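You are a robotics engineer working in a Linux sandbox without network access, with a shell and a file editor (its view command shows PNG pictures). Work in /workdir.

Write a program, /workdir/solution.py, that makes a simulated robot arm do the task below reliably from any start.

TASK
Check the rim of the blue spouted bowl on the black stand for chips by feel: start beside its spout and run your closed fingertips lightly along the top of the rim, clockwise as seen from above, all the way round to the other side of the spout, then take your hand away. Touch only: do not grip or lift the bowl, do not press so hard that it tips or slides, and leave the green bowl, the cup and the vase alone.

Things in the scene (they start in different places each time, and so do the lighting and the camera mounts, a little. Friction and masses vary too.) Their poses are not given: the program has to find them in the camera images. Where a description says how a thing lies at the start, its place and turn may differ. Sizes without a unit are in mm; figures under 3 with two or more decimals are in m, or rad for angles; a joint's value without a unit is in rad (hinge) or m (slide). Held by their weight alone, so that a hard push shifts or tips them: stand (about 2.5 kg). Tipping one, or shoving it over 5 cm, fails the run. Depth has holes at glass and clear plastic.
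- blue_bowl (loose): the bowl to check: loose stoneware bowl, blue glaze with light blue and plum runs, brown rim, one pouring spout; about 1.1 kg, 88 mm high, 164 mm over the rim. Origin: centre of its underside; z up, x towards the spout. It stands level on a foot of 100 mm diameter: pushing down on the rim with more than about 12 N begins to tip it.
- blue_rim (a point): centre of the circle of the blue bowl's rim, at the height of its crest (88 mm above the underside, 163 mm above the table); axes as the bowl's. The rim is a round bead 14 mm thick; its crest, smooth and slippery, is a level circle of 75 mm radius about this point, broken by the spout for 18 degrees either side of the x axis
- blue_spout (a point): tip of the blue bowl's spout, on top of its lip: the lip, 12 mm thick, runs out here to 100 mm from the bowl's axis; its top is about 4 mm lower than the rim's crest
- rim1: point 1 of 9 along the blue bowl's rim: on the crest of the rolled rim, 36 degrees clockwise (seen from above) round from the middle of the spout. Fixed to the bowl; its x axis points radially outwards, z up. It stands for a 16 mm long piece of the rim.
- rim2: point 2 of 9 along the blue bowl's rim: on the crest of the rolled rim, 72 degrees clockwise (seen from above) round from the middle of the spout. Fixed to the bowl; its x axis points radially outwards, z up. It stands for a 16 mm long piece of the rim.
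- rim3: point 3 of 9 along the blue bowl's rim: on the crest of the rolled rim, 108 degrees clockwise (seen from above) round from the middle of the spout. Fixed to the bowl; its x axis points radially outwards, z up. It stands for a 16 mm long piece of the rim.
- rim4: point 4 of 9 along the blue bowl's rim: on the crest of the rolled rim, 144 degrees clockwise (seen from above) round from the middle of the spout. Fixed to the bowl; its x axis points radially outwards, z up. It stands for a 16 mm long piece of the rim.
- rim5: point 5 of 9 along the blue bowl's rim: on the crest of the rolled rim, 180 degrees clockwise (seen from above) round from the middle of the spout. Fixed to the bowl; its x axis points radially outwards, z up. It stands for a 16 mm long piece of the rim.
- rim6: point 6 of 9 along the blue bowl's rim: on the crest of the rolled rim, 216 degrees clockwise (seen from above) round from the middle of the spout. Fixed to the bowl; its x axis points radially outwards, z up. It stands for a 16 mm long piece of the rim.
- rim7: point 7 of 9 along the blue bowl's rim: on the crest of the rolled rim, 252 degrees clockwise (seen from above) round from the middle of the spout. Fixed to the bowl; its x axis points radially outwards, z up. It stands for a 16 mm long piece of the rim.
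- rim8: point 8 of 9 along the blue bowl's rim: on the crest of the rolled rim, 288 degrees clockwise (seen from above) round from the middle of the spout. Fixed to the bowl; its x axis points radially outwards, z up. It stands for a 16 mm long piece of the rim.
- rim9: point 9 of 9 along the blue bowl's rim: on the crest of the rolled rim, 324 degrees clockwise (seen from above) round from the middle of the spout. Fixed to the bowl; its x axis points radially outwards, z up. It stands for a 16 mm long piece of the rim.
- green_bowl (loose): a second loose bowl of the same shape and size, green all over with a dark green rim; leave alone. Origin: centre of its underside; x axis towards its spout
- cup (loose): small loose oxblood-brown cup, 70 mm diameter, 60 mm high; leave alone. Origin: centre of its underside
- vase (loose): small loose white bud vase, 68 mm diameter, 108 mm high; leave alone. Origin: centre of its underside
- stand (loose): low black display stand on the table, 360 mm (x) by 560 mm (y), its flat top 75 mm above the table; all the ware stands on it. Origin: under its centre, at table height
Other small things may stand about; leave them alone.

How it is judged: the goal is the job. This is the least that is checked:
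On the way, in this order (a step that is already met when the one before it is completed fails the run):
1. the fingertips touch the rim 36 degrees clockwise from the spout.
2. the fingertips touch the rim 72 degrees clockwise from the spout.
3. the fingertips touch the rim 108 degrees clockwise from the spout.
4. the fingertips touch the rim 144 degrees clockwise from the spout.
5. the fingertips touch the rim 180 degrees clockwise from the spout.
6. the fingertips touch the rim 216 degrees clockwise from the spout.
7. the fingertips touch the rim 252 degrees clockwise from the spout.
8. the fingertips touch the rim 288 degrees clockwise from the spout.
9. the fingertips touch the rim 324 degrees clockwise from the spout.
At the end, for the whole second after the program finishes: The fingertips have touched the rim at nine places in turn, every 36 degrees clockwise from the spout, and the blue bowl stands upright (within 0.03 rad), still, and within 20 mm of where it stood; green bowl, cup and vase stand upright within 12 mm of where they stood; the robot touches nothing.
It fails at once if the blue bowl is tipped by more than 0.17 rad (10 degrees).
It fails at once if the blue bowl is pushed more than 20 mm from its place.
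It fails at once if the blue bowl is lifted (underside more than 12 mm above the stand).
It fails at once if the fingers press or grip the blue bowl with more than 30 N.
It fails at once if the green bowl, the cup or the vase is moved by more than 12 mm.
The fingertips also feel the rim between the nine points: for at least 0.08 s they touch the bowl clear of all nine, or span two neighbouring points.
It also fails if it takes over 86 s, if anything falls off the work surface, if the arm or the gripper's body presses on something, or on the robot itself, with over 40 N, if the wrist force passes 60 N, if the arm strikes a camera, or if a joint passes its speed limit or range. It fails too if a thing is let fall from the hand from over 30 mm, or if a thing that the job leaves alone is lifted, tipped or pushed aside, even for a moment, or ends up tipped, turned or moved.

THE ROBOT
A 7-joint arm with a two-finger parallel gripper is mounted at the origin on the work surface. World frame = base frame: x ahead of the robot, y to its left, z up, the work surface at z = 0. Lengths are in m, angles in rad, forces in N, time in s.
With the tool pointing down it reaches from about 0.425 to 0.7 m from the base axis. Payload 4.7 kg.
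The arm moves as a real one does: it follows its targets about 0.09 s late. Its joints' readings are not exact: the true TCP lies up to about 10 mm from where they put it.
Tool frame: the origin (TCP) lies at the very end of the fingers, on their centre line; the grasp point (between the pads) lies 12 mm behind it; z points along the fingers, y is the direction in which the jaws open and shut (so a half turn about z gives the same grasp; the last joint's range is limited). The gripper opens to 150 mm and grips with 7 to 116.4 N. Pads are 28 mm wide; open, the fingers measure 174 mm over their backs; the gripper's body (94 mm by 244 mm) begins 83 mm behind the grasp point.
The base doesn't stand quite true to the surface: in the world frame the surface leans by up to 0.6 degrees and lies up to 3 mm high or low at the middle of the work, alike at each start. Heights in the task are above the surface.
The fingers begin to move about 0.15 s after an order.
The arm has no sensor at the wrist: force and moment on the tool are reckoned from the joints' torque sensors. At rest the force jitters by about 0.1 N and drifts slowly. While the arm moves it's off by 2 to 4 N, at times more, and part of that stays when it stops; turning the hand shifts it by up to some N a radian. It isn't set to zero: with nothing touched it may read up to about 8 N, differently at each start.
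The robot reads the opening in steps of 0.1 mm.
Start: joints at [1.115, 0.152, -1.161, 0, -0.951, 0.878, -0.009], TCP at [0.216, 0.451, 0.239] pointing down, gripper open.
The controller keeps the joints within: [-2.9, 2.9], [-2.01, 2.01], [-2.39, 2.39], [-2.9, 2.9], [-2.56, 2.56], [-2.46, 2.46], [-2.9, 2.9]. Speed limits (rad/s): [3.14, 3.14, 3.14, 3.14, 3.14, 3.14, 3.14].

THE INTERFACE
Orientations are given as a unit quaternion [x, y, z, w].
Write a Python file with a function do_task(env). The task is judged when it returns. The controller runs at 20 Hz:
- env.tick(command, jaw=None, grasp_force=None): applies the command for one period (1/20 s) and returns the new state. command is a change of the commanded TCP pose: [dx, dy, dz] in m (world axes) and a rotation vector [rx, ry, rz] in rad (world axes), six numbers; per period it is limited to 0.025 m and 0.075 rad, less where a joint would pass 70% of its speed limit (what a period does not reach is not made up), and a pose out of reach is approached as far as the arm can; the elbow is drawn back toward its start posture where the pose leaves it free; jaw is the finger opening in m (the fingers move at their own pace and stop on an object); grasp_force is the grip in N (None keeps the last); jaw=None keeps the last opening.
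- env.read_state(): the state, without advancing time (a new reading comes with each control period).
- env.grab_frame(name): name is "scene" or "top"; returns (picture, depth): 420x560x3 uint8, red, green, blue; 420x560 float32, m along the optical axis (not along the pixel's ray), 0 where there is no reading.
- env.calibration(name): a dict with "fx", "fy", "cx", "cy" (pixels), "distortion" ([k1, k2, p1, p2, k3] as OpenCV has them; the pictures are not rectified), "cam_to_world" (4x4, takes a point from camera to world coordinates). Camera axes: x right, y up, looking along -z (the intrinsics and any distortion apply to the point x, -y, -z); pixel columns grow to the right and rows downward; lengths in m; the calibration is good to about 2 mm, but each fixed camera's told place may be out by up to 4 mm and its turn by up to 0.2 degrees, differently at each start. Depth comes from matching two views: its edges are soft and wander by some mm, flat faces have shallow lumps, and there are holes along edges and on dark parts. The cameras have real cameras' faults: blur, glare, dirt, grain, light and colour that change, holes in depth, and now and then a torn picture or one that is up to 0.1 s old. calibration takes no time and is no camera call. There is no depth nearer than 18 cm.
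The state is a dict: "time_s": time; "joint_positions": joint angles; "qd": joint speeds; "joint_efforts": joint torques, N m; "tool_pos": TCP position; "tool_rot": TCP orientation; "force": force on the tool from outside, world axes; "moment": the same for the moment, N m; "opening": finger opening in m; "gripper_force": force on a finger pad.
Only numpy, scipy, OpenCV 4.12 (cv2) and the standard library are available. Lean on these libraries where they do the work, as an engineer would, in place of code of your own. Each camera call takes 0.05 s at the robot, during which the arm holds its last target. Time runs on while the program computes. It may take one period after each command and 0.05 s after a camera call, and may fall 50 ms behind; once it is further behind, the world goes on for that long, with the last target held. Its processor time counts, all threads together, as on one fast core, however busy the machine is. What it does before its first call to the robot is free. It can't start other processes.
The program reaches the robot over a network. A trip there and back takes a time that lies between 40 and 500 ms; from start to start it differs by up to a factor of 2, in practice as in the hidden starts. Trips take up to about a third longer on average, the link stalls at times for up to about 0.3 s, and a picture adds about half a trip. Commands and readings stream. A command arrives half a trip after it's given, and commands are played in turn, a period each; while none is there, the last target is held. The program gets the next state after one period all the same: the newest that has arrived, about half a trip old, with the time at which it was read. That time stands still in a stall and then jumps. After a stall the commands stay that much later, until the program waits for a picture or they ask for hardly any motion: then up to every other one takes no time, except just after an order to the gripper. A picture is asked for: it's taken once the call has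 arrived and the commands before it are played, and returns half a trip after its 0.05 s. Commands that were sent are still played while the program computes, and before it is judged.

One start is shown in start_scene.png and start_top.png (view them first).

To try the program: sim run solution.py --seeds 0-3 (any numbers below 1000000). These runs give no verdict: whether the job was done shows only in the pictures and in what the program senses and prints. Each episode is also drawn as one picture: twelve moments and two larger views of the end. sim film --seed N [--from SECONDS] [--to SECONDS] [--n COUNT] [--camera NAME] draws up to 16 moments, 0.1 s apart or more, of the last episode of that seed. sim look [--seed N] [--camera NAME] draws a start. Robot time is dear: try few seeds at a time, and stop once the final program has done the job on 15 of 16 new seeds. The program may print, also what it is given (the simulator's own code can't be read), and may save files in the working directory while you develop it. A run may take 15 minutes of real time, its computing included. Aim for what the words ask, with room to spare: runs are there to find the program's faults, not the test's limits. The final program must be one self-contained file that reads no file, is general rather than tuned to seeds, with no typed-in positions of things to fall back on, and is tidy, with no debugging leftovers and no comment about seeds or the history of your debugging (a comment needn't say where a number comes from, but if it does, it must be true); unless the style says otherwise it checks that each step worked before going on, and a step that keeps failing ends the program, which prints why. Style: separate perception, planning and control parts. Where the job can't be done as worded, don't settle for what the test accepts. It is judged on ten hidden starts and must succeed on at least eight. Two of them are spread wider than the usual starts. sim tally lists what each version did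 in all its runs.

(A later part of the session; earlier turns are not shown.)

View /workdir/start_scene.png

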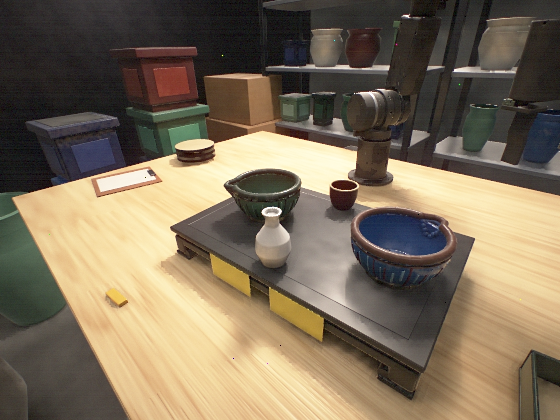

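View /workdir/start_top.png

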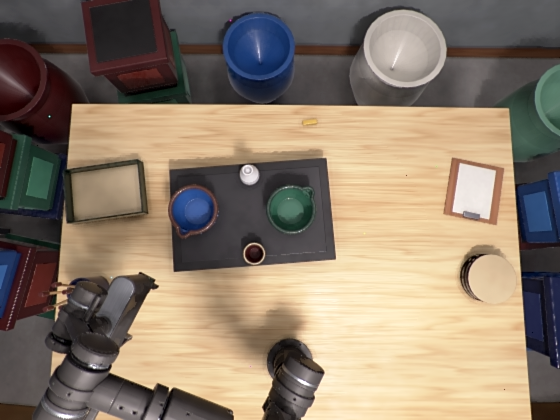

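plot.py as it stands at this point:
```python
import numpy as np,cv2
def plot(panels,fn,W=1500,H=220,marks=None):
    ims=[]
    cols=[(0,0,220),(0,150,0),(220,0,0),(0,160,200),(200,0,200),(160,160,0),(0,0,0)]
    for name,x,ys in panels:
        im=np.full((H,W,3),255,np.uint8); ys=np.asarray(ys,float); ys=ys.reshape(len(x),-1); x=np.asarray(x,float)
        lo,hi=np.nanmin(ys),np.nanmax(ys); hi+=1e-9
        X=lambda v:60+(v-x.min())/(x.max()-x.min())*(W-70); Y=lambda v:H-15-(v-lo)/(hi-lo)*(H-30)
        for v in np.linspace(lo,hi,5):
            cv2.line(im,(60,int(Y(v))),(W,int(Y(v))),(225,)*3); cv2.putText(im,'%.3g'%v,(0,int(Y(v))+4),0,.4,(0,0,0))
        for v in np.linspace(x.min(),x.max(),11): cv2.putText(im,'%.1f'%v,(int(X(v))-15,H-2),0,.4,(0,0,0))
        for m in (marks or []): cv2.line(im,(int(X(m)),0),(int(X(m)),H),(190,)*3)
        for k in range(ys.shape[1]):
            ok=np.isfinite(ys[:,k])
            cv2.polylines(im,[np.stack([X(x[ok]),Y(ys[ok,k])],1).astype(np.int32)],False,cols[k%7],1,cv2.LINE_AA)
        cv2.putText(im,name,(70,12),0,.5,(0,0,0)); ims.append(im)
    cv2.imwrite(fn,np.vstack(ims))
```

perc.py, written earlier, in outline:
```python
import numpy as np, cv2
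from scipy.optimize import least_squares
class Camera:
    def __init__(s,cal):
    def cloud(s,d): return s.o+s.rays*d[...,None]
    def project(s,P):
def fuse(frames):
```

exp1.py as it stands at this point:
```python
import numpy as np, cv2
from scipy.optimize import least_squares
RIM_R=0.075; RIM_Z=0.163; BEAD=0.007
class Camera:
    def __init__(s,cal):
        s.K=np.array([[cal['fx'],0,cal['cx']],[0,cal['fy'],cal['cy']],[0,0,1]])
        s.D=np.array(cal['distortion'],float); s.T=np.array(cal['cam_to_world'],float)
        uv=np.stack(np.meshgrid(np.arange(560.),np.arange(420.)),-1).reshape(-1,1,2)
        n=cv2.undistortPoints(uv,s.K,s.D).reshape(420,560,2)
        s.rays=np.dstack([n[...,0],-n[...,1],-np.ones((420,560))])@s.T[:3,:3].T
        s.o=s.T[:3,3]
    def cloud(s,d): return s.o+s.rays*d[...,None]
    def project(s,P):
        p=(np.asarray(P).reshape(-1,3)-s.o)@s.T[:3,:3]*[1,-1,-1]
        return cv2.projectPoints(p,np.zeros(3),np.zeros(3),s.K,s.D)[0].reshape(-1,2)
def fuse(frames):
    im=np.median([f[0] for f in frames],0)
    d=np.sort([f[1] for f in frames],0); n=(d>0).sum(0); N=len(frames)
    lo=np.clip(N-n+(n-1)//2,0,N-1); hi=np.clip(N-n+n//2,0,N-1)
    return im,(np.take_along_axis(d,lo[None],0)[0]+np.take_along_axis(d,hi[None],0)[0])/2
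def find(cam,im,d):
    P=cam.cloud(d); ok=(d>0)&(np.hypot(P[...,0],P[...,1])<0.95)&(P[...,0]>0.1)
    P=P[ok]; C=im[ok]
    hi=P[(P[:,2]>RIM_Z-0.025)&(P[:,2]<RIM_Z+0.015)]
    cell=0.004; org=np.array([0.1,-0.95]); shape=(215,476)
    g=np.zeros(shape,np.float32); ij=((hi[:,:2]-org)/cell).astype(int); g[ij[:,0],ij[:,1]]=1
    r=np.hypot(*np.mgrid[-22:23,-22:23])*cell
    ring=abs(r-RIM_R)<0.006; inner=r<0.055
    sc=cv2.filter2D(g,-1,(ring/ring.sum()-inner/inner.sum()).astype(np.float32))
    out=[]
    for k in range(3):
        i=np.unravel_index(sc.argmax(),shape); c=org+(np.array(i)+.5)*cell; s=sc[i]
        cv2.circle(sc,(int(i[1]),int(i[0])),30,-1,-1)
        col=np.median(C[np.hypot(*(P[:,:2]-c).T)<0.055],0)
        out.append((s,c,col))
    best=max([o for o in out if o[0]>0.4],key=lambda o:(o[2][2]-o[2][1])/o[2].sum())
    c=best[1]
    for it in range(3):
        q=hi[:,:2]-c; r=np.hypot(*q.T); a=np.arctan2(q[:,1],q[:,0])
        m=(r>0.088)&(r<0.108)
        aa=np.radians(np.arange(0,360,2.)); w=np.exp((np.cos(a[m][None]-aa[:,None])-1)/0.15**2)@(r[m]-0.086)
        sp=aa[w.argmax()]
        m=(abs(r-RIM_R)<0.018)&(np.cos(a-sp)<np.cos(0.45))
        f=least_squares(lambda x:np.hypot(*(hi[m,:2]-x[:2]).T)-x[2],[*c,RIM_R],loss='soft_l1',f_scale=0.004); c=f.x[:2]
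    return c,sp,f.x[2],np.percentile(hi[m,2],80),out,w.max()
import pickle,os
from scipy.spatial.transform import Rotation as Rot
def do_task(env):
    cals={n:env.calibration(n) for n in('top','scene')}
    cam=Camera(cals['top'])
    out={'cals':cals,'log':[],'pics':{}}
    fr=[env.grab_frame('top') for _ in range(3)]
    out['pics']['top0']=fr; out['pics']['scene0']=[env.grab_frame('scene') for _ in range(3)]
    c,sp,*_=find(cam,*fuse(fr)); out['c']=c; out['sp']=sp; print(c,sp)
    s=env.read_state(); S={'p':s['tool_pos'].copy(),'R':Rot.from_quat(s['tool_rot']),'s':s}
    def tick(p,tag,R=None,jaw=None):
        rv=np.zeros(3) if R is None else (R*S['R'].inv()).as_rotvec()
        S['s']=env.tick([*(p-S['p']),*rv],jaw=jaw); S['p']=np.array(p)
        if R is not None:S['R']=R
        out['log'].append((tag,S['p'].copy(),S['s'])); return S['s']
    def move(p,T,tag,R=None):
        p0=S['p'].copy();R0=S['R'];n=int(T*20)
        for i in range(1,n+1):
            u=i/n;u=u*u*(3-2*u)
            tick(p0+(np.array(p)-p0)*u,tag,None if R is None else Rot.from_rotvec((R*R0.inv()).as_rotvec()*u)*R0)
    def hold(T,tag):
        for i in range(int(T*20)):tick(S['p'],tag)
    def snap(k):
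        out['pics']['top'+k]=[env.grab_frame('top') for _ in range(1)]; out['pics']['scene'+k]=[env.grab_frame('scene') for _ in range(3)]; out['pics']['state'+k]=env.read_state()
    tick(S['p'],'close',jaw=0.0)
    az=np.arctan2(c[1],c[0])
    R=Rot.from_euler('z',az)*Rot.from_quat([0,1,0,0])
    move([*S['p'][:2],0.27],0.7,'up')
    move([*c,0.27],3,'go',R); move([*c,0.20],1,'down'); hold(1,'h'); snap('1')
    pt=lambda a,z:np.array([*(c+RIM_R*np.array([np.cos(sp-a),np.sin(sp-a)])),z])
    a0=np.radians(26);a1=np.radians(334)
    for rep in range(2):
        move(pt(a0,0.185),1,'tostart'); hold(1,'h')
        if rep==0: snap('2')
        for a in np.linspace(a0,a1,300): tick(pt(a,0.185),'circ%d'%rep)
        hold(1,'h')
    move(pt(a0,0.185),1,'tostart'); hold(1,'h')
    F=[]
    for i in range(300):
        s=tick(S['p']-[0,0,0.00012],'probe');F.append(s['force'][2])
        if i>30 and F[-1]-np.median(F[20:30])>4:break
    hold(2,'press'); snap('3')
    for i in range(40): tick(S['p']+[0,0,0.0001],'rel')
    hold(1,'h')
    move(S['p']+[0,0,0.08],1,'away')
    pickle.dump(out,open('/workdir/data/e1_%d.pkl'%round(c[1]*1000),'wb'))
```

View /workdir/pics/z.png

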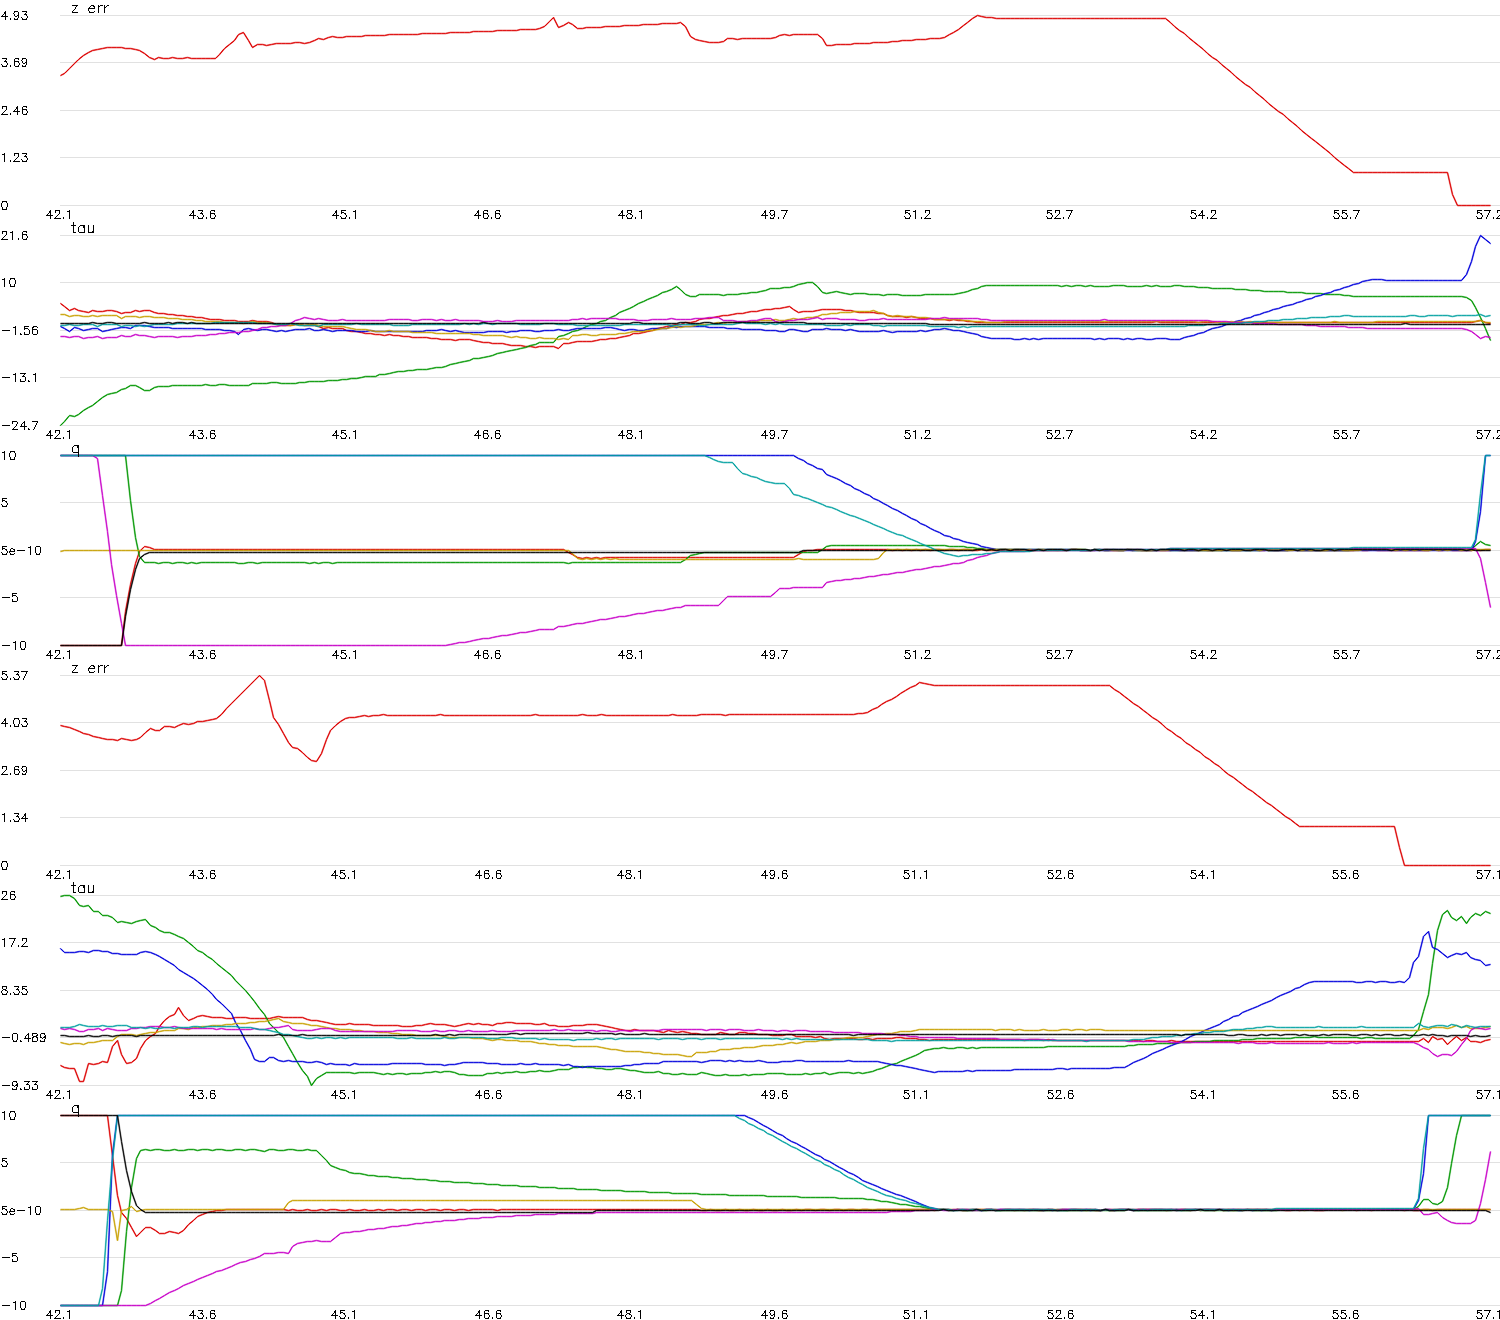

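```bash
cd /workdir; cat > kin.py <<'E'
import pickle,numpy as np
from scipy.spatial.transform import Rotation as Rot
from scipy.optimize import least_squares
np.set_printoptions(precision=4,suppress=True,linewidth=200)
AX=np.array([[0,0,1],[0,1,0],[0,-1,0],[0,0,1],[0,-1,0],[0,1,0],[0,0,1.]])
def fk(q,off):
    q=np.atleast_2d(q);R=Rot.identity(len(q));p=np.zeros((len(q),3))
    for i in range(7):
        R=R*Rot.from_rotvec(q[:,i:i+1]*AX[i]); p=p+R.apply(off[i])
    return p,R
if __name__=='__main__':
    Q=[];P=[];RR=[]
    for f in ['data/e1_-128.pkl','data/e1_-143.pkl']:
        L=pickle.load(open(f,'rb'))['log'][::3]
        Q+=[l[2]['joint_positions'] for l in L];P+=[l[2]['tool_pos'] for l in L];RR+=[l[2]['tool_rot'] for l in L]
    Q=np.array(Q);P=np.array(P);RR=Rot.from_quat(RR)
    _,R=fk(Q,np.zeros((7,3))); d=(R.inv()*RR).as_rotvec(); print(d.mean(0),d.std(0))
    f=least_squares(lambda x:np.r_[(fk(Q,x.reshape(7,3))[0]-P).ravel(),1e-4*x],np.zeros(21)); print(f.x.reshape(7,3),np.abs(f.fun).max())
E
python3 kin.py
```

```text
[-0. -0. -0.] [0. 0. 0.]
[[-0.      0.0034  0.241 ]
 [-0.      0.0034  0.3416]
 [-0.      0.0034  0.1862]
 [ 0.     -0.0018  0.1862]
 [ 0.     -0.0018  0.1148]
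 [-0.     -0.0018  0.181 ]
 [ 0.     -0.      0.181 ]] 3.4159999282624925e-05
```

```bash
cd /workdir; cat > a4.py <<'E'
import pickle,numpy as np
from plot import plot
np.set_printoptions(precision=4,suppress=True,linewidth=200)
LL=np.array([.3416,.3724,.1148,.362]);SG=np.array([1,-1,-1,1.]);IDX=[1,2,4,5]
q0=np.array([0.152,-1.161,-0.951,0.878])
def jac(q):
    a=np.cumsum(q*SG); r=np.cumsum((LL*np.sin(a))[::-1])[::-1]; z=np.cumsum((LL*np.cos(a))[::-1])[::-1]
    return np.array([z*SG,-r*SG,SG])
Pn=[]
for f in ['data/e1_-128.pkl','data/e1_-143.pkl']:
    D=pickle.load(open(f,'rb')); L=D['log']; t=np.arange(len(L))*.05
    g=lambda n:np.array([l[2][n] for l in L]); cmd=np.array([l[1] for l in L])
    q=g('joint_positions')[:,IDX];p=g('tool_pos');tau=g('joint_efforts')[:,IDX];qd=g('qd')[:,IDX]
    ns=[];
    for x in q:
        n=np.linalg.svd(jac(x))[2][-1]; n*=np.sign(n[2]); ns.append(n@(x-q0))
    Pn.append(('null',t,np.array(ns)))
    i0=[i for i,l in enumerate(L) if l[0]=='rel'][0]
    J=jac(q[i0]); print(J); dq=np.linalg.pinv(J)@[0,.004,0]; dt=tau[i0+48:i0+58].mean(0)-tau[i0-10:i0].mean(0); print(dq,dt,dt/dq)
    for i in (270,420): print(qd[i],np.linalg.pinv(jac(q[i]))@jac(q[i])@qd[i])
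    m=np.array([l[0][:4]=='circ' for l in L])&(abs(qd[:,1])>.045)
    r=np.hypot(*p[:,:2].T)
    for j in range(4):
        s=np.sign(qd[m,j]);rr=r[m]-r[m].mean()
        print(j,np.linalg.lstsq(np.c_[s*0+1,rr,s,s*rr,qd[m,j]],tau[m,j],rcond=None)[0],np.linalg.lstsq(np.c_[s*0+1,rr,s,s*rr],tau[m,j],rcond=None)[0],r[m].mean())
plot(Pn,'pics/z.png')
E
python3 a4.py
```

View /workdir/pics/z.png

```text
[[-0.0706  0.4108  0.4471 -0.362 ]
 [-0.4809  0.4504  0.0797 -0.0027]
 [ 1.     -1.     -1.      1.    ]]
[-0.0008  0.0085 -0.0023  0.007 ] [-2.5464 14.2991 -2.0392  2.5243] [3389.2338 1675.8535  878.1389  362.5964]
[0.0753 0.086  0.0261 0.0371] [0.0752 0.0858 0.0266 0.0375]
[-0.0653 -0.0779 -0.0246 -0.0381] [-0.0655 -0.0783 -0.0237 -0.0374]
0 [ -38.3219 -105.5369   13.3737   15.4434   -3.1104] [ -38.3053 -106.2998   13.164    16.3259] 0.5625138603176681
1 [24.2694  4.0439  9.7529 -0.6246  5.1019] [24.238   5.4775 10.1514 -1.8442] 0.5625138603176681
2 [ 0.58    3.9574  2.2228 -0.0586  9.3533] [ 0.5591  4.7661  2.4543 -0.8716] 0.5625138603176681
3 [ 1.922   0.8658  1.158   0.2736 -4.7424] [1.9376 0.2498 0.9903 0.4513] 0.5625138603176681
[[-0.0687  0.3486  0.4209 -0.362 ]
 [-0.6624  0.4667  0.1014 -0.0029]
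 [ 1.     -1.     -1.      1.    ]]
[ 0.0006  0.0095 -0.0006  0.0084] [ 1.5416 16.1075 -0.4575  2.5017] [2778.6296 1688.389   760.107   298.4116]
[-0.0779 -0.0935 -0.0323 -0.0481] [-0.0787 -0.0952 -0.0288 -0.0455]
[0.0751 0.0883 0.0258 0.0392] [0.0748 0.0878 0.027  0.04  ]
0 [ -39.4145 -104.6306   13.493    12.6512    1.1472] [ -39.4083 -104.3758   13.5723   12.7876] 0.5890188784023344
1 [26.1012  2.4712 10.1589  1.3674 -0.8551] [26.0952  2.2444 10.0875  1.17  ] 0.5890188784023344
2 [ 3.6536 -2.4342  0.9827 -6.585  47.8232] [ 3.6062 -1.2534  2.1889 -5.5347] 0.5890188784023344
3 [-0.593  -1.9904  0.6894 -1.1502  8.5754] [-0.5784 -1.1629  1.0332  0.2374] 0.5890188784023344
```

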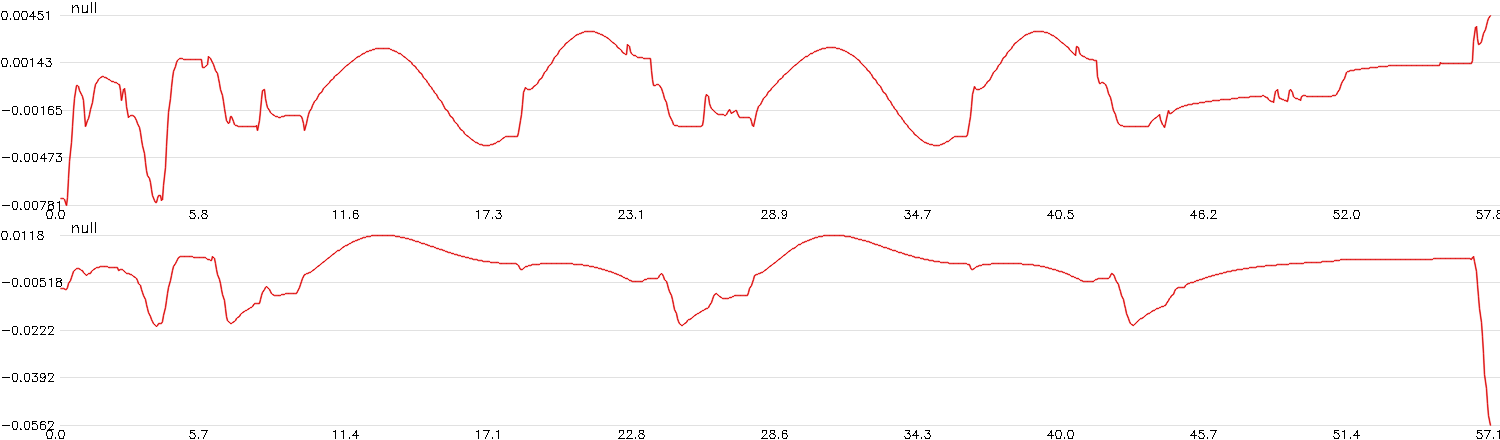

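```bash
cd /workdir; cat > a5.py <<'E'
import pickle,glob,numpy as np,cv2
from perc import *
from scipy.spatial.transform import Rotation as Rot
def scat(x,y,xr,yr,s,col=None):
    im=np.full((int((yr[1]-yr[0])*s),int((xr[1]-xr[0])*s),3),255,np.uint8)
    for v in range(-200,300,10):
        cv2.line(im,(int((v-xr[0])*s),0),(int((v-xr[0])*s),999),(150,)*3 if v%50==0 else (230,)*3);cv2.line(im,(0,int((yr[1]-v)*s)),(999,int((yr[1]-v)*s)),(150,)*3 if v%50==0 else (230,)*3)
    for i,(a,b) in enumerate(zip(x,y)): cv2.circle(im,(int((a-xr[0])*s),int((yr[1]-b)*s)),1,(0,0,0) if col is None else tuple(int(c) for c in col[i]),-1)
    return im
if __name__=='__main__':
  ims=[]
  for f in sorted(glob.glob('data/g*.pkl')):
    D=pickle.load(open(f,'rb')); c,sp,*_=find(Camera(D['top_cal']),*fuse(D['top']))
    cam=Camera(D['scene_cal']); im,d=fuse(D['scene']); P=cam.cloud(d)[d>0]; q=P[:,:2]-c; r=np.hypot(*q.T); a=np.arctan2(q[:,1],q[:,0])
    m=(r<.1)&(P[:,2]>.085)&(P[:,2]<.18)&(np.cos(a-sp)<.88)
    u=(c-cam.o[:2]);u/=np.linalg.norm(u); w=(q[m]@u)/r[m]
    ims.append(scat(r[m]*1e3,P[m,2]*1e3,(20,100),(85,180),5,np.c_[127+127*w,0*w,127-127*w]))
  rows=[np.hstack(ims[:3]),np.hstack(ims[3:])]
  ims=[]
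  for f in ['data/e1_-128.pkl','data/e1_-143.pkl']:
    D=pickle.load(open(f,'rb')); cam=Camera(D['cals']['scene'])
    for k in '123':
        im,d=fuse(D['pics']['scene'+k]); s=D['pics']['state'+k]; P=(cam.cloud(d)[d>0]-s['tool_pos'])
        T=Rot.from_quat(s['tool_rot']).inv().apply(P)*1e3; m=(np.hypot(T[:,0],T[:,1])<40)&(P[:,2]>0.0)&(P[:,2]<.06); h=P[m,2]/.06
        ims.append(scat(T[m,0],T[m,1],(-25,25),(-30,30),4,np.c_[255*h,0*h,255-255*h]))
  cv2.imwrite('pics/z.png',np.vstack(rows+[np.hstack(ims)]))
E
python3 a5.py
```

View /workdir/pics/z.png

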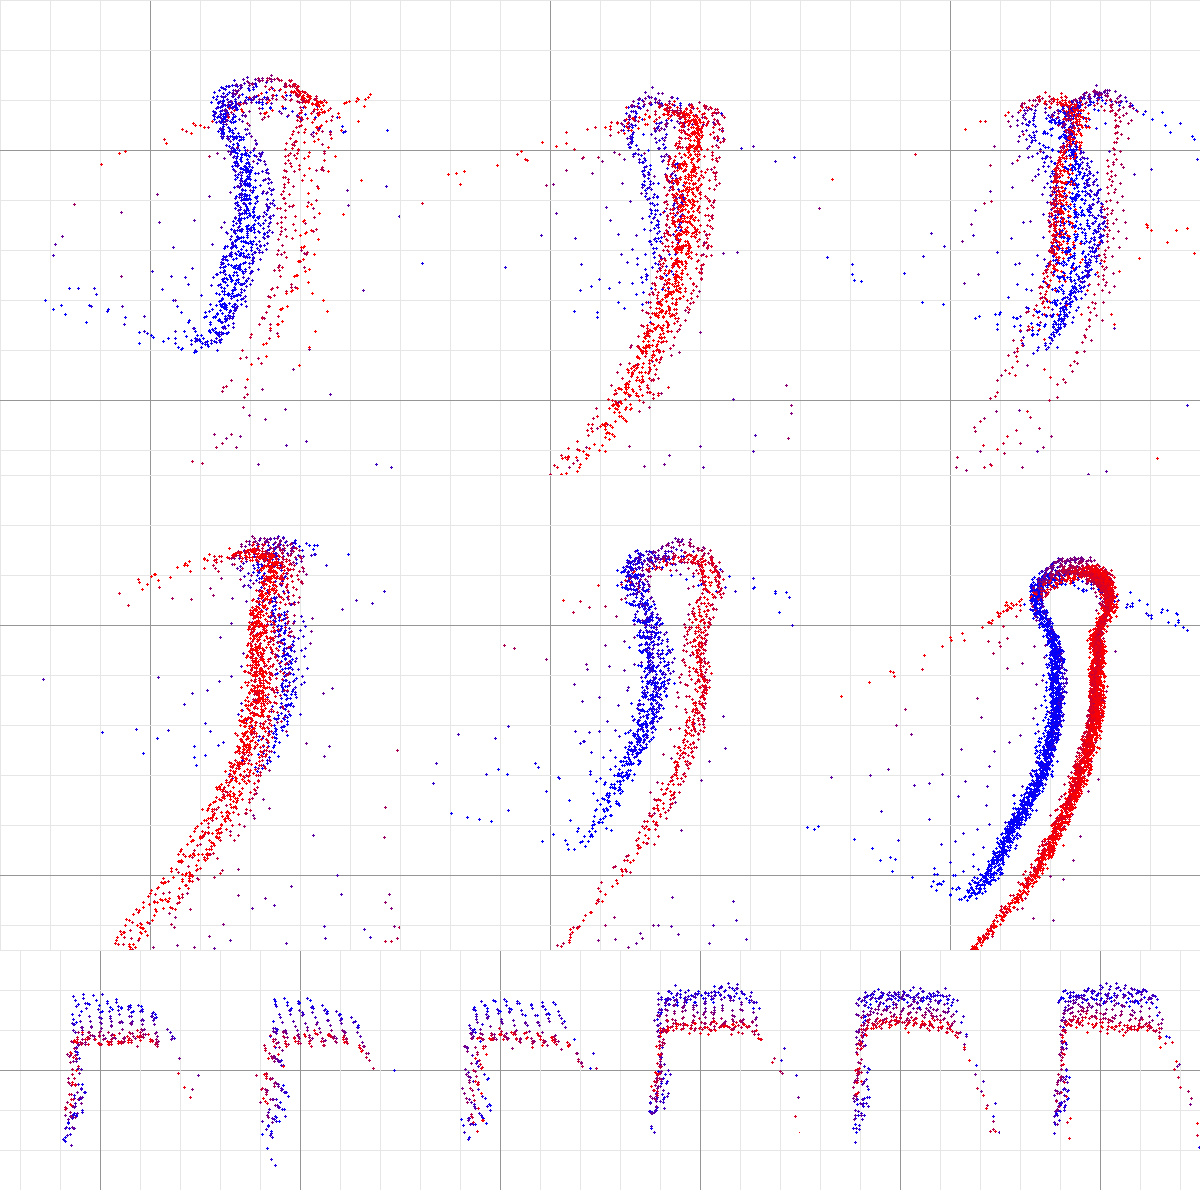

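```bash
cd /workdir; python3 - <<'E'
s=open('exp1.py').read()
i=s.index("    az=np.arctan2")
s=s[:i]+'''    move([*S['p'][:2],0.27],0.7,'up')
    for k,y in enumerate([0,90,180,225]):
        R=Rot.from_euler('z',np.radians(100-y))*Rot.from_quat([0,1,0,0])
        move([0.58,0.30,0.27],2.2,'go',R); hold(.6,'h'); snap(str(k))
    pickle.dump(out,open('/workdir/data/e2.pkl','wb'))
'''
open('exp2.py','w').write(s)
E
sim run exp2.py --seeds 2; cat > a6.py <<'E'
from a5 import *
D=pickle.load(open('data/e2.pkl','rb')); cam=Camera(D['cals']['scene'])
r1=[];r2=[];r3=[];r4=[]
for k in '0123':
    im,d=fuse(D['pics']['scene'+k]); s=D['pics']['state'+k]; P=(cam.cloud(d)[d>0]-s['tool_pos'])
    T=Rot.from_quat(s['tool_rot']).inv().apply(P)*1e3; m=(np.hypot(T[:,0],T[:,1])<40)&(P[:,2]>-0.03)&(P[:,2]<.06); h=(P[m,2]+.01).clip(0)/.07
    r1.append(scat(T[m,0],T[m,1],(-30,30),(-30,30),5,np.c_[255*h,0*h,255-255*h]))
    r2.append(scat(T[m,1],-T[m,2],(-30,30),(-20,60),5));r4.append(scat(T[m,0],-T[m,2],(-30,30),(-20,60),5))
    x,y=cam.project(s['tool_pos'])[0].astype(int); r3.append(cv2.resize(im[y-55:y+20,x-37:x+38,::-1].astype(np.uint8),None,fx=4,fy=4,interpolation=cv2.INTER_CUBIC))
    m=(np.hypot(T[:,0],T[:,1])<30)&(P[:,2]>0)&(P[:,2]<.012)
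    print(k,s['joint_positions'].round(2),np.percentile(T[m,0],[2,15,50,85,98]).round(1),np.percentile(T[m,1],[2,15,50,85,98]).round(1))
cv2.imwrite('pics/z.png',np.vstack([np.hstack(r) for r in(r1,r2,r4,r3)]))
E
python3 a6.py
```

View /workdir/pics/z.png

```text
seed 2: ran (17.15 s)
  peaks (forces smoothed over 0.04 s; joint_speed as a share of its limit): {'wrist_N': 3.34, 'joint_speed': 0.35}
  printed:
    [ 0.56212944 -0.20315467] 4.014257279586958
seed 2 drawn, picture: /workdir/pics/film_9_2.png
1 run
0 [ 0.47  0.63 -0.52  0.01 -0.72  1.27 -1.28] [-14.1 -11.8  -1.7   9.2  12.8] [-9.7 -9.1 -8.3 -7.3  1.4]
1 [ 0.48  0.62 -0.53 -0.01 -0.7   1.28  0.29] [-11.9 -10.8  -9.7  -7.5  18.1] [-10.6  -7.    2.2  10.1  11.3]
2 [ 0.48  0.64 -0.51 -0.01 -0.68  1.31  1.86] [-12.9  -9.1   1.4  11.5  13.5] [-4.1  7.   7.9  8.6  9.3]
3 [ 0.47  0.64 -0.51  0.   -0.68  1.32  2.65] [-13.2  -7.5  10.   11.1  11.7] [-12.4  -6.3   6.8   8.9   9.8]
```

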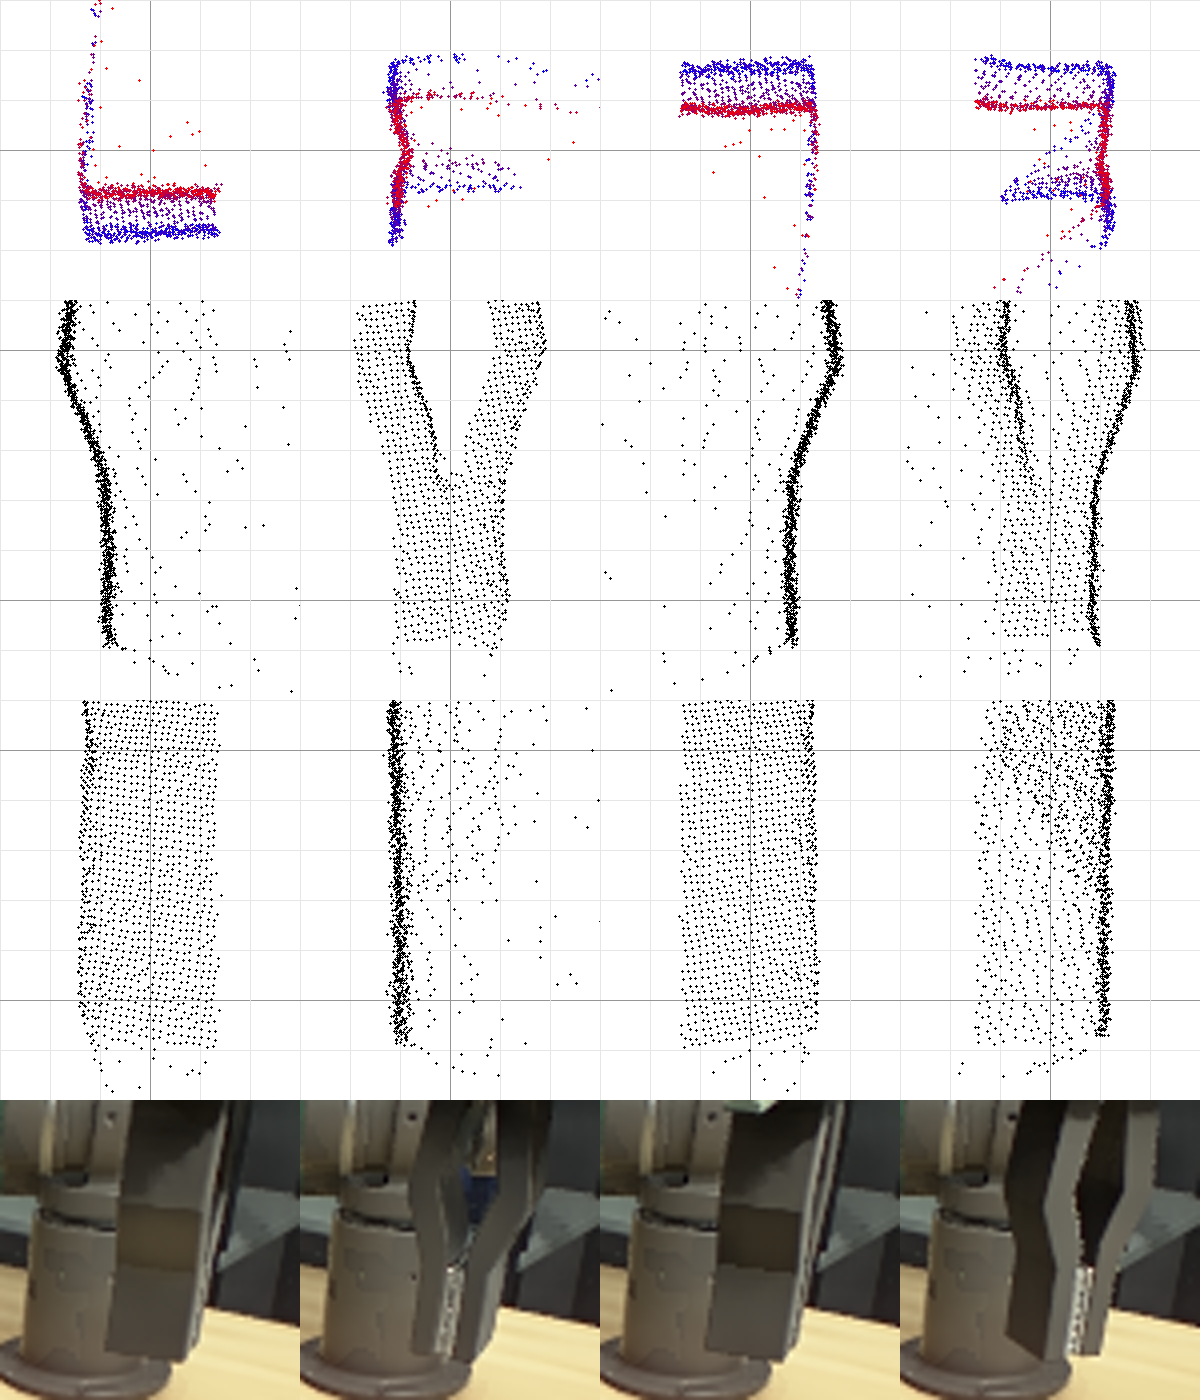

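```bash
cd /workdir; cat > solution.py <<'E'
"""Feel along the rim of the blue spouted bowl with the closed fingertips.

Perception finds the bowl and its spout from above, then measures the bowl and the
fingertips in the same side camera, so that camera and joint errors cancel.
Planning lays a clockwise arc from one side of the spout to the other.
Control lands softly and keeps a light pressure on the rim along that arc.
"""
from collections import namedtuple

import cv2
import numpy as np
from scipy.optimize import least_squares
from scipy.spatial.transform import Rotation

DT = 0.05

# Bowl and fingers (m).
RIM_RADIUS = 0.075
RIM_HEIGHT = 0.163
WALL_RADII = (0.071, 0.0795)            # inner and outer face of the wall ...
WALL_BAND = (0.013, 0.035)              # ... over this range below the crest
TIP_HALF_SIZE = np.array([0.0135, 0.011])

Bowl = namedtuple("Bowl", "centre spout")


class TaskError(Exception):
    """A step did not work."""


def unit(angle):
    return np.stack([np.cos(angle), np.sin(angle)], axis=-1)


def bearing(xy):
    return np.arctan2(xy[..., 1], xy[..., 0])


def wrap(angle):
    return (angle + np.pi) % (2 * np.pi) - np.pi


def retry(step, tries=3, recover=None):
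    for attempt in range(1, tries + 1):
        try:
            return step()
        except TaskError as error:
            if attempt == tries:
                raise
            print(f"Trying again: {error}")
            if recover:
                recover()


# ---------------------------------------------------------------- perception

class Camera:
    """Turns a camera's frames into coloured world points."""

    def __init__(self, env, name):
        self.env, self.name = env, name
        cal = env.calibration(name)
        pose = np.asarray(cal["cam_to_world"], float)
        matrix = np.array([[cal["fx"], 0, cal["cx"]], [0, cal["fy"], cal["cy"]], [0, 0, 1]])
        pixels = np.stack(np.meshgrid(np.arange(560.0), np.arange(420.0)), axis=-1)
        x, y = cv2.undistortPoints(pixels.reshape(-1, 1, 2), matrix,
                                   np.asarray(cal["distortion"], float)).reshape(-1, 2).T
        self.rays = np.column_stack([x, -y, -np.ones_like(x)]) @ pose[:3, :3].T
        self.origin = pose[:3, 3]

    def look(self):
        """Points and colours from the median of three frames, which drops a torn one."""
        pictures, depths = zip(*(self.env.grab_frame(self.name) for _ in range(3)))
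        depth = np.sort(np.reshape(depths, (3, -1)), axis=0)[1]
        seen = depth > 0
        colours = np.mean(pictures, axis=0).reshape(-1, 3)[seen]
        return self.origin + self.rays[seen] * depth[seen, None], colours


def find_rings(rim_xy):
    """Centres of the hollow rings of the rim's size among points at its height."""
    cell, half = 0.004, 1.0
    size = int(2 * half / cell)
    grid = np.histogram2d(*rim_xy.T, bins=size, range=[(-half, half)] * 2)[0] > 0
    radius = np.hypot(*np.mgrid[-22:23, -22:23]) * cell
    ring, hollow = abs(radius - RIM_RADIUS) < 0.006, radius < 0.055
    score = cv2.filter2D(grid.astype(np.float32), -1, ring / ring.sum() - hollow / hollow.sum())
    centres = []
    while score.max() > 0.45:
        row, col = np.unravel_index(score.argmax(), score.shape)
        centres.append((np.array([row, col]) + 0.5) * cell - half)
        cv2.circle(score, (int(col), int(row)), int(1.5 * RIM_RADIUS / cell), 0, -1)
    return centres


def find_spout(rim_xy, centre):
    """Bearing of the one place where the rim juts out."""
    radius = np.linalg.norm(rim_xy - centre, axis=1)
    jutting = (radius > 0.086) & (radius < 0.106)
    trial = np.radians(np.arange(360.0))
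    apart = wrap(bearing(rim_xy[jutting] - centre) - trial[:, None])
    score = np.exp(-0.5 * (apart / 0.15) ** 2) @ (radius[jutting] - 0.084)
    spout = trial[score.argmax()]
    rival = score[abs(wrap(trial - spout)) > 0.6].max()
    if score.max() < max(0.05, 1.8 * rival):
        raise TaskError("the blue bowl's spout cannot be made out")
    return spout


def find_blue_bowl(points, colours):
    """The blue bowl's centre and spout in a view from above."""
    level = (points[:, 2] > RIM_HEIGHT - 0.025) & (points[:, 2] < RIM_HEIGHT + 0.015)
    rim_xy = points[level, :2]

    def blueness(centre):
        inside = np.linalg.norm(points[:, :2] - centre, axis=1) < 0.055
        red, green, blue = np.median(colours[inside], axis=0)
        return (blue - max(red, green)) / (red + green + blue + 1)

    centre = max(find_rings(rim_xy), key=blueness, default=None)
    if centre is None or not blueness(centre) > 0.05:
        raise TaskError("no blue bowl is in view")
    for _ in range(2):
        offset = rim_xy - centre
        ring = rim_xy[abs(np.linalg.norm(offset, axis=1) - RIM_RADIUS) < 0.014]
        centre = least_squares(lambda c: np.linalg.norm(ring - c, axis=1) - RIM_RADIUS,
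                               centre, loss="soft_l1", f_scale=0.004).x
    return Bowl(centre, find_spout(rim_xy, centre))


def measure_rim(points, bowl, eye):
    """Centre of the rim's crest as the side camera at `eye` sees it."""
    offset = points[:, :2] - bowl.centre
    near = abs(np.linalg.norm(offset, axis=1) - RIM_RADIUS) < 0.02
    points, offset = points[near], offset[near]
    points = points[(abs(wrap(bearing(offset) - bowl.spout)) > 0.5)
                    & (points[:, 2] < RIM_HEIGHT + 0.015)]
    below = RIM_HEIGHT - points[:, 2]
    wall = points[(below > WALL_BAND[0]) & (below < WALL_BAND[1]), :2]
    if len(wall) < 80:
        raise TaskError("the side camera sees too little of the bowl")

    def misfit(centre):
        faces_eye = np.sum((wall - centre) * (eye[:2] - wall), axis=1) > 0
        return np.linalg.norm(wall - centre, axis=1) - np.where(faces_eye, *WALL_RADII[::-1])

    fit = least_squares(misfit, bowl.centre, loss="cauchy", f_scale=0.002)
    on_crest = abs(np.linalg.norm(points[:, :2] - fit.x, axis=1) - RIM_RADIUS) < 0.003
    crest = points[on_crest & (points[:, 2] > RIM_HEIGHT - 0.012), 2]
    if np.median(abs(fit.fun)) > 0.003 or len(crest) < 15:
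        raise TaskError("the side view does not match the bowl's shape")
    return np.append(fit.x, np.median(crest))


def measure_fingertips(points, tool_pos, tool_rot, eye):
    """Centre of the closed fingers' end face as the side camera at `eye` sees it."""
    local = points - tool_pos
    local = local[(np.linalg.norm(local[:, :2], axis=1) < 0.035)
                  & (local[:, 2] > -0.02) & (local[:, 2] < 0.04)]
    if len(local) < 40:
        raise TaskError("the side camera does not see the fingertips")
    axes = tool_rot.as_matrix()[:2, :2]
    facing = np.sign((eye - tool_pos)[:2] @ axes)
    section = local[:, :2] @ axes * facing
    end = np.percentile(local[:, 2], 2)
    straight = section[(local[:, 2] > end + 0.003) & (local[:, 2] < end + 0.028)]

    def outside(xy, centre):
        return np.max(xy - centre - TIP_HALF_SIZE, axis=1)

    fit = least_squares(lambda c: outside(straight, c),
                        np.percentile(straight, 80, axis=0) - TIP_HALF_SIZE,
                        loss="cauchy", f_scale=0.0015)
    if np.median(abs(fit.fun)) > 0.003 or np.linalg.norm(fit.x) > 0.022:
        raise TaskError("the side view does not match the fingertips' shape")
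    on_finger = np.all(abs(section - fit.x) < TIP_HALF_SIZE + 0.002, axis=1)
    end = np.percentile(local[on_finger, 2], 2)
    return tool_pos + np.append(axes @ (fit.x * facing), end)


# ------------------------------------------------------------------ planning

TRAVEL_HEIGHT = 0.28
HOVER = 0.045                           # above the rim, while the fingertips are measured
LANDING_GAP = 0.006
SPOUT_CLEARANCE = np.radians(22)
STROKE_SPEED = 0.012


def hand_rotation(centre, eye):
    """Fingers down, turned so that the side camera sees two faces of them."""
    diagonals = bearing(eye[:2] - centre) + np.pi / 4 + np.pi / 2 * np.arange(4)
    yaw = diagonals[np.argmin(abs(wrap(diagonals - bearing(centre))))]
    return Rotation.from_euler("z", yaw) * Rotation.from_euler("y", np.pi)


def plan_stroke(centre, spout):
    """One xy point per period, clockwise round the rim from the spout to the spout."""
    sweep = 2 * (np.pi - SPOUT_CLEARANCE)
    turned = np.linspace(0, sweep, int(sweep * RIM_RADIUS / (STROKE_SPEED * DT)))
    return centre + RIM_RADIUS * unit(spout - SPOUT_CLEARANCE - turned)


# ------------------------------------------------------------------- control

# The four joints that bend the arm in its upright plane, as identified from its readings.
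PITCH_JOINTS = [1, 2, 4, 5]
PITCH_SIGNS = np.array([1.0, -1.0, -1.0, 1.0])
LINK_LENGTHS = np.array([0.3416, 0.3724, 0.1148, 0.362])
SERVO_STIFFNESS = np.array([3000.0, 1680.0, 800.0, 330.0])      # N m / rad
JOINT_FRICTION = np.array([13.2, 10.1, 2.3, 1.0])               # N m, at a reach of 0.56 m
FRICTION_PER_REACH = np.array([15.0, 0.0, 0.0, 0.0])            # N m / m

PRESSURE = 3.5                          # N
FORCE_GAIN = 0.0002                     # m/s per N
LANDING_SPEED = 0.001


class Arm:
    """Keeps track of the commanded pose and moves it."""

    def __init__(self, env):
        self.env = env
        self.state = env.read_state()
        self.anchor()

    def anchor(self):
        """Take the pose that the resting arm reports as the commanded one."""
        self.pos = np.array(self.state["tool_pos"], float)
        self.rot = Rotation.from_quat(self.state["tool_rot"])

    def step(self, pos, rot=None, jaw=None):
        rot = self.rot if rot is None else rot
        turn = (rot * self.rot.inv()).as_rotvec()
        self.state = self.env.tick([*(pos - self.pos), *turn], jaw=jaw)
        self.pos, self.rot = np.array(pos, float), rot
        return self.state

    def hold(self, seconds):
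        for _ in range(round(seconds / DT)):
            self.step(self.pos)

    def move(self, pos, rot=None, speed=0.2):
        """Ease to a pose, swinging round the base. Returns the forces read on the way."""
        def polar(p):
            return np.array([np.hypot(*p[:2]), bearing(p[:2]), p[2]])

        start, goal, start_rot = polar(self.pos), polar(np.asarray(pos)), self.rot
        turn = np.zeros(3) if rot is None else (rot * start_rot.inv()).as_rotvec()
        seconds = max(0.5, np.linalg.norm(pos - self.pos) / speed, np.linalg.norm(turn) / 0.6)
        forces = []
        for share in np.linspace(0, 1, int(seconds / DT) + 1)[1:]:
            share = share ** 2 * (3 - 2 * share)
            reach, azimuth, height = start + (goal - start) * share
            self.step(np.append(reach * unit(azimuth), height),
                      Rotation.from_rotvec(turn * share) * start_rot)
            forces.append(self.state["force"])
        return forces

    def rise_to(self, height):
        self.move(np.append(self.pos[:2], max(height, self.pos[2])), speed=0.1)

    def friction_lag(self):
        """How far (reach, height, pitch) the tool trails its target while the arm extends.

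        In contact the servos are plain springs, so each joint trails by its friction over
        its stiffness; the signs flip when the arm draws in.
        """
        slant = np.cumsum(np.asarray(self.state["joint_positions"])[PITCH_JOINTS] * PITCH_SIGNS)
        out = np.cumsum((LINK_LENGTHS * np.sin(slant))[::-1])[::-1]
        up = np.cumsum((LINK_LENGTHS * np.cos(slant))[::-1])[::-1]
        jacobian = np.array([up, -out, np.ones(4)]) * PITCH_SIGNS
        friction = JOINT_FRICTION + FRICTION_PER_REACH * (out[0] - 0.56)
        return jacobian @ (friction / SERVO_STIFFNESS)


def tare(arm, centre, height):
    """The force reading with nothing touched, averaged over a lap in the air."""
    forces = []
    start = bearing(arm.pos[:2] - centre)
    for share in np.linspace(0, 1, 80):
        turned = 2 * np.pi * share ** 2 * (3 - 2 * share)
        forces.append(arm.step(np.append(centre + RIM_RADIUS * unit(start - turned), height))["force"])
    return np.mean(forces, axis=0)


def land(arm, spot, crest, zero):
    """Sink onto the rim, drawing in a little so that every joint's friction is set one way."""
    glide = np.append(-0.4 * unit(bearing(spot)), -1.0)
    touch = np.append(spot, crest)
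    arm.move(touch - glide * 0.025)
    arm.move(touch - glide * LANDING_GAP, speed=0.02)
    pressures = []
    while arm.pos[2] > crest - LANDING_GAP:
        pressures.append(arm.step(arm.pos + glide * LANDING_SPEED * DT)["force"][2] - zero[2])
        if len(pressures) > 12 and pressures[-1] > 2.0 and pressures[-1] - min(pressures[-12:]) > 2.0:
            return
    raise TaskError("the fingertips did not meet the rim")


def stroke(arm, path, zero):
    """Slide along `path`, raising or lowering the hand to keep the pressure light."""
    level = arm.rot
    landed_lag = -arm.friction_lag()
    height = arm.pos[2]
    shift = arm.pos[:2] - path[0]
    extending = np.sign(np.gradient(np.linalg.norm(path, axis=1)))
    for xy, sense in zip(path, extending):
        pressure = arm.state["force"][2] - zero[2]
        height += FORCE_GAIN * (pressure - PRESSURE) * DT
        shift *= 0.98
        d_reach, d_height, d_pitch = sense * arm.friction_lag() - landed_lag
        outward = unit(bearing(xy))
        tilt = Rotation.from_rotvec(d_pitch * np.array([-outward[1], outward[0], 0]))
        arm.step(np.append(xy + shift + d_reach * outward, height + d_height), tilt * level)


# ---------------------------------------------------------------------- task

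def check_rim(arm, top, side):
    arm.step(arm.pos, jaw=0.0)
    bowl = retry(lambda: find_blue_bowl(*top.look()))
    rim = retry(lambda: measure_rim(side.look()[0], bowl, side.origin))

    hand = hand_rotation(bowl.centre, side.origin)
    arm.rise_to(TRAVEL_HEIGHT)
    arm.move(np.append(bowl.centre, TRAVEL_HEIGHT), hand)
    arm.move(np.append(bowl.centre, RIM_HEIGHT + HOVER), speed=0.1)
    arm.hold(1.0)
    points = side.look()[0]
    arm.hold(DT)
    arm.anchor()
    error = measure_fingertips(points, arm.pos, arm.rot, side.origin) - arm.pos
    print(bowl, rim, error)
    rim = rim - error

    path = plan_stroke(rim[:2], bowl.spout)
    arm.move(np.append(path[0], rim[2] + 0.025), hand, speed=0.1)
    zero = tare(arm, rim[:2], rim[2] + 0.025)
    land(arm, path[0], rim[2], zero)
    print("zero", zero, "landed", arm.state["tool_pos"][2] - rim[2])
    stroke(arm, path, zero)


def do_task(env):
    top, side = Camera(env, "top"), Camera(env, "scene")
    arm = Arm(env)
    try:
        check_rim(arm, top, side)
    except TaskError as error:
        print(f"Stopped: {error}")
    arm.rise_to(TRAVEL_HEIGHT)
    arm.hold(0.5)
E
cat > harness.txt <<'E'


_task = do_task
def do_task(env):
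    import pickle, sys, os, time
    rec = {'log': [], 'pics': [], 'cals': {n: env.calibration(n) for n in ('top', 'scene')}}
    class W:
        def tick(s, c, jaw=None, grasp_force=None):
            st = env.tick(c, jaw=jaw, grasp_force=grasp_force)
            f = sys._getframe(2); tag = f.f_code.co_name; loc = {}
            if tag in ('stroke', 'land'):
                loc = {k: v for k, v in f.f_locals.items() if k in ('zero', 'xy', 'sense', 'height', 'pressure')}
            rec['log'].append((tag, np.array(c), st, loc)); return st
        def grab_frame(s, n):
            fr = env.grab_frame(n); rec['pics'].append((n, len(rec['log']), fr)); return fr
        def __getattr__(s, k): return getattr(env, k)
    try: _task(W())
    finally:
        name = '/workdir/data/r_%d.pkl' % (abs(rec['cals']['top']['cam_to_world'][0][3] * 1e6) % 100000)
        print(name); pickle.dump(rec, open(name, 'wb'))
E
cat > dev.sh <<'E'
cat solution.py harness.txt > dev.py; sim run dev.py --seeds $1
E
cat > an.py <<'E'
import pickle,numpy as np,sys
from plot import plot
P=[]
for f in sys.argv[1:]:
    D=pickle.load(open(f,'rb')); L=D['log']; t=np.arange(len(L))*.05
    g=lambda n:np.array([l[2][n] for l in L]); cmd=np.cumsum([l[1][:3] for l in L],0)
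    i=[k for k,l in enumerate(L) if l[0] in('land','stroke')]; m=slice(i[0]+10,i[-1]+8); zero=L[i[0]][3]['zero']
    p=g('tool_pos'); k=i[0]+10; cmd+=p[k]-cmd[k]
    F=g('force')-zero
    P+=[(f+' F',t[m],np.c_[F[m],0*t[m]]),('z cmd, meas',t[m],np.clip((np.c_[cmd[m,2],p[m,2]]-np.median(p[m,2]))*1e3,-4,4))]
    if len(sys.argv)<=3: P+=[('qd',t[m],g('qd')[m].clip(-.06,.06))]
plot(P,'pics/z.png',H=230 if len(P)<7 else 170)
E
cat > a7.py <<'E'
import pickle,glob,numpy as np,solution as S
class E:
    def __init__(s,c,fr): s.c=c;s.fr=list(fr)
    def calibration(s,n): return s.c
    def grab_frame(s,n): return s.fr.pop(0)
for f in sorted(glob.glob('data/g*.pkl')):
    D=pickle.load(open(f,'rb')); b=S.find_blue_bowl(*S.Camera(E(D['top_cal'],D['top']),'').look()); c=S.Camera(E(D['scene_cal'],D['scene']),'')
    print(b,S.measure_rim(c.look()[0],b,c.origin)-[*b.centre,0])
for f in ['data/e1_-128.pkl','data/e1_-143.pkl']:
    D=pickle.load(open(f,'rb'))
    c=S.Camera(E(D['cals']['scene'],D['pics']['scene1']),''); s=D['pics']['state1']
    print(S.measure_fingertips(c.look()[0],s['tool_pos'],S.Rotation.from_quat(s['tool_rot']),c.origin)-s['tool_pos'])
E
python3 a7.py
```

```text
Bowl(centre=array([ 0.49384811, -0.0456112 ]), spout=np.float64(1.3089969389957472)) [-0.00154206  0.00268903  0.16159738]
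Bowl(centre=array([ 0.56139548, -0.20362006]), spout=np.float64(4.014257279586958)) [-0.00445999  0.00083738  0.15844719]
Bowl(centre=array([ 0.57533966, -0.14283346]), spout=np.float64(0.5585053606381855)) [ 0.00152732 -0.00829528  0.15997571]
Bowl(centre=array([ 0.53220199, -0.12808625]), spout=np.float64(3.8048177693476384)) [-0.00648233 -0.0046002   0.16499024]
Bowl(centre=array([ 0.5242616, -0.0645977]), spout=np.float64(0.7155849933176751)) [ 0.00038213 -0.00131671  0.16353343]
Bowl(centre=array([0.42578697, 0.35739467]), spout=np.float64(2.321287905152458)) [ 0.00127151 -0.00126385  0.16058658]
[-0.00732092 -0.001871   -0.00382829]
[-0.00321547  0.00040408 -0.01178904]
```

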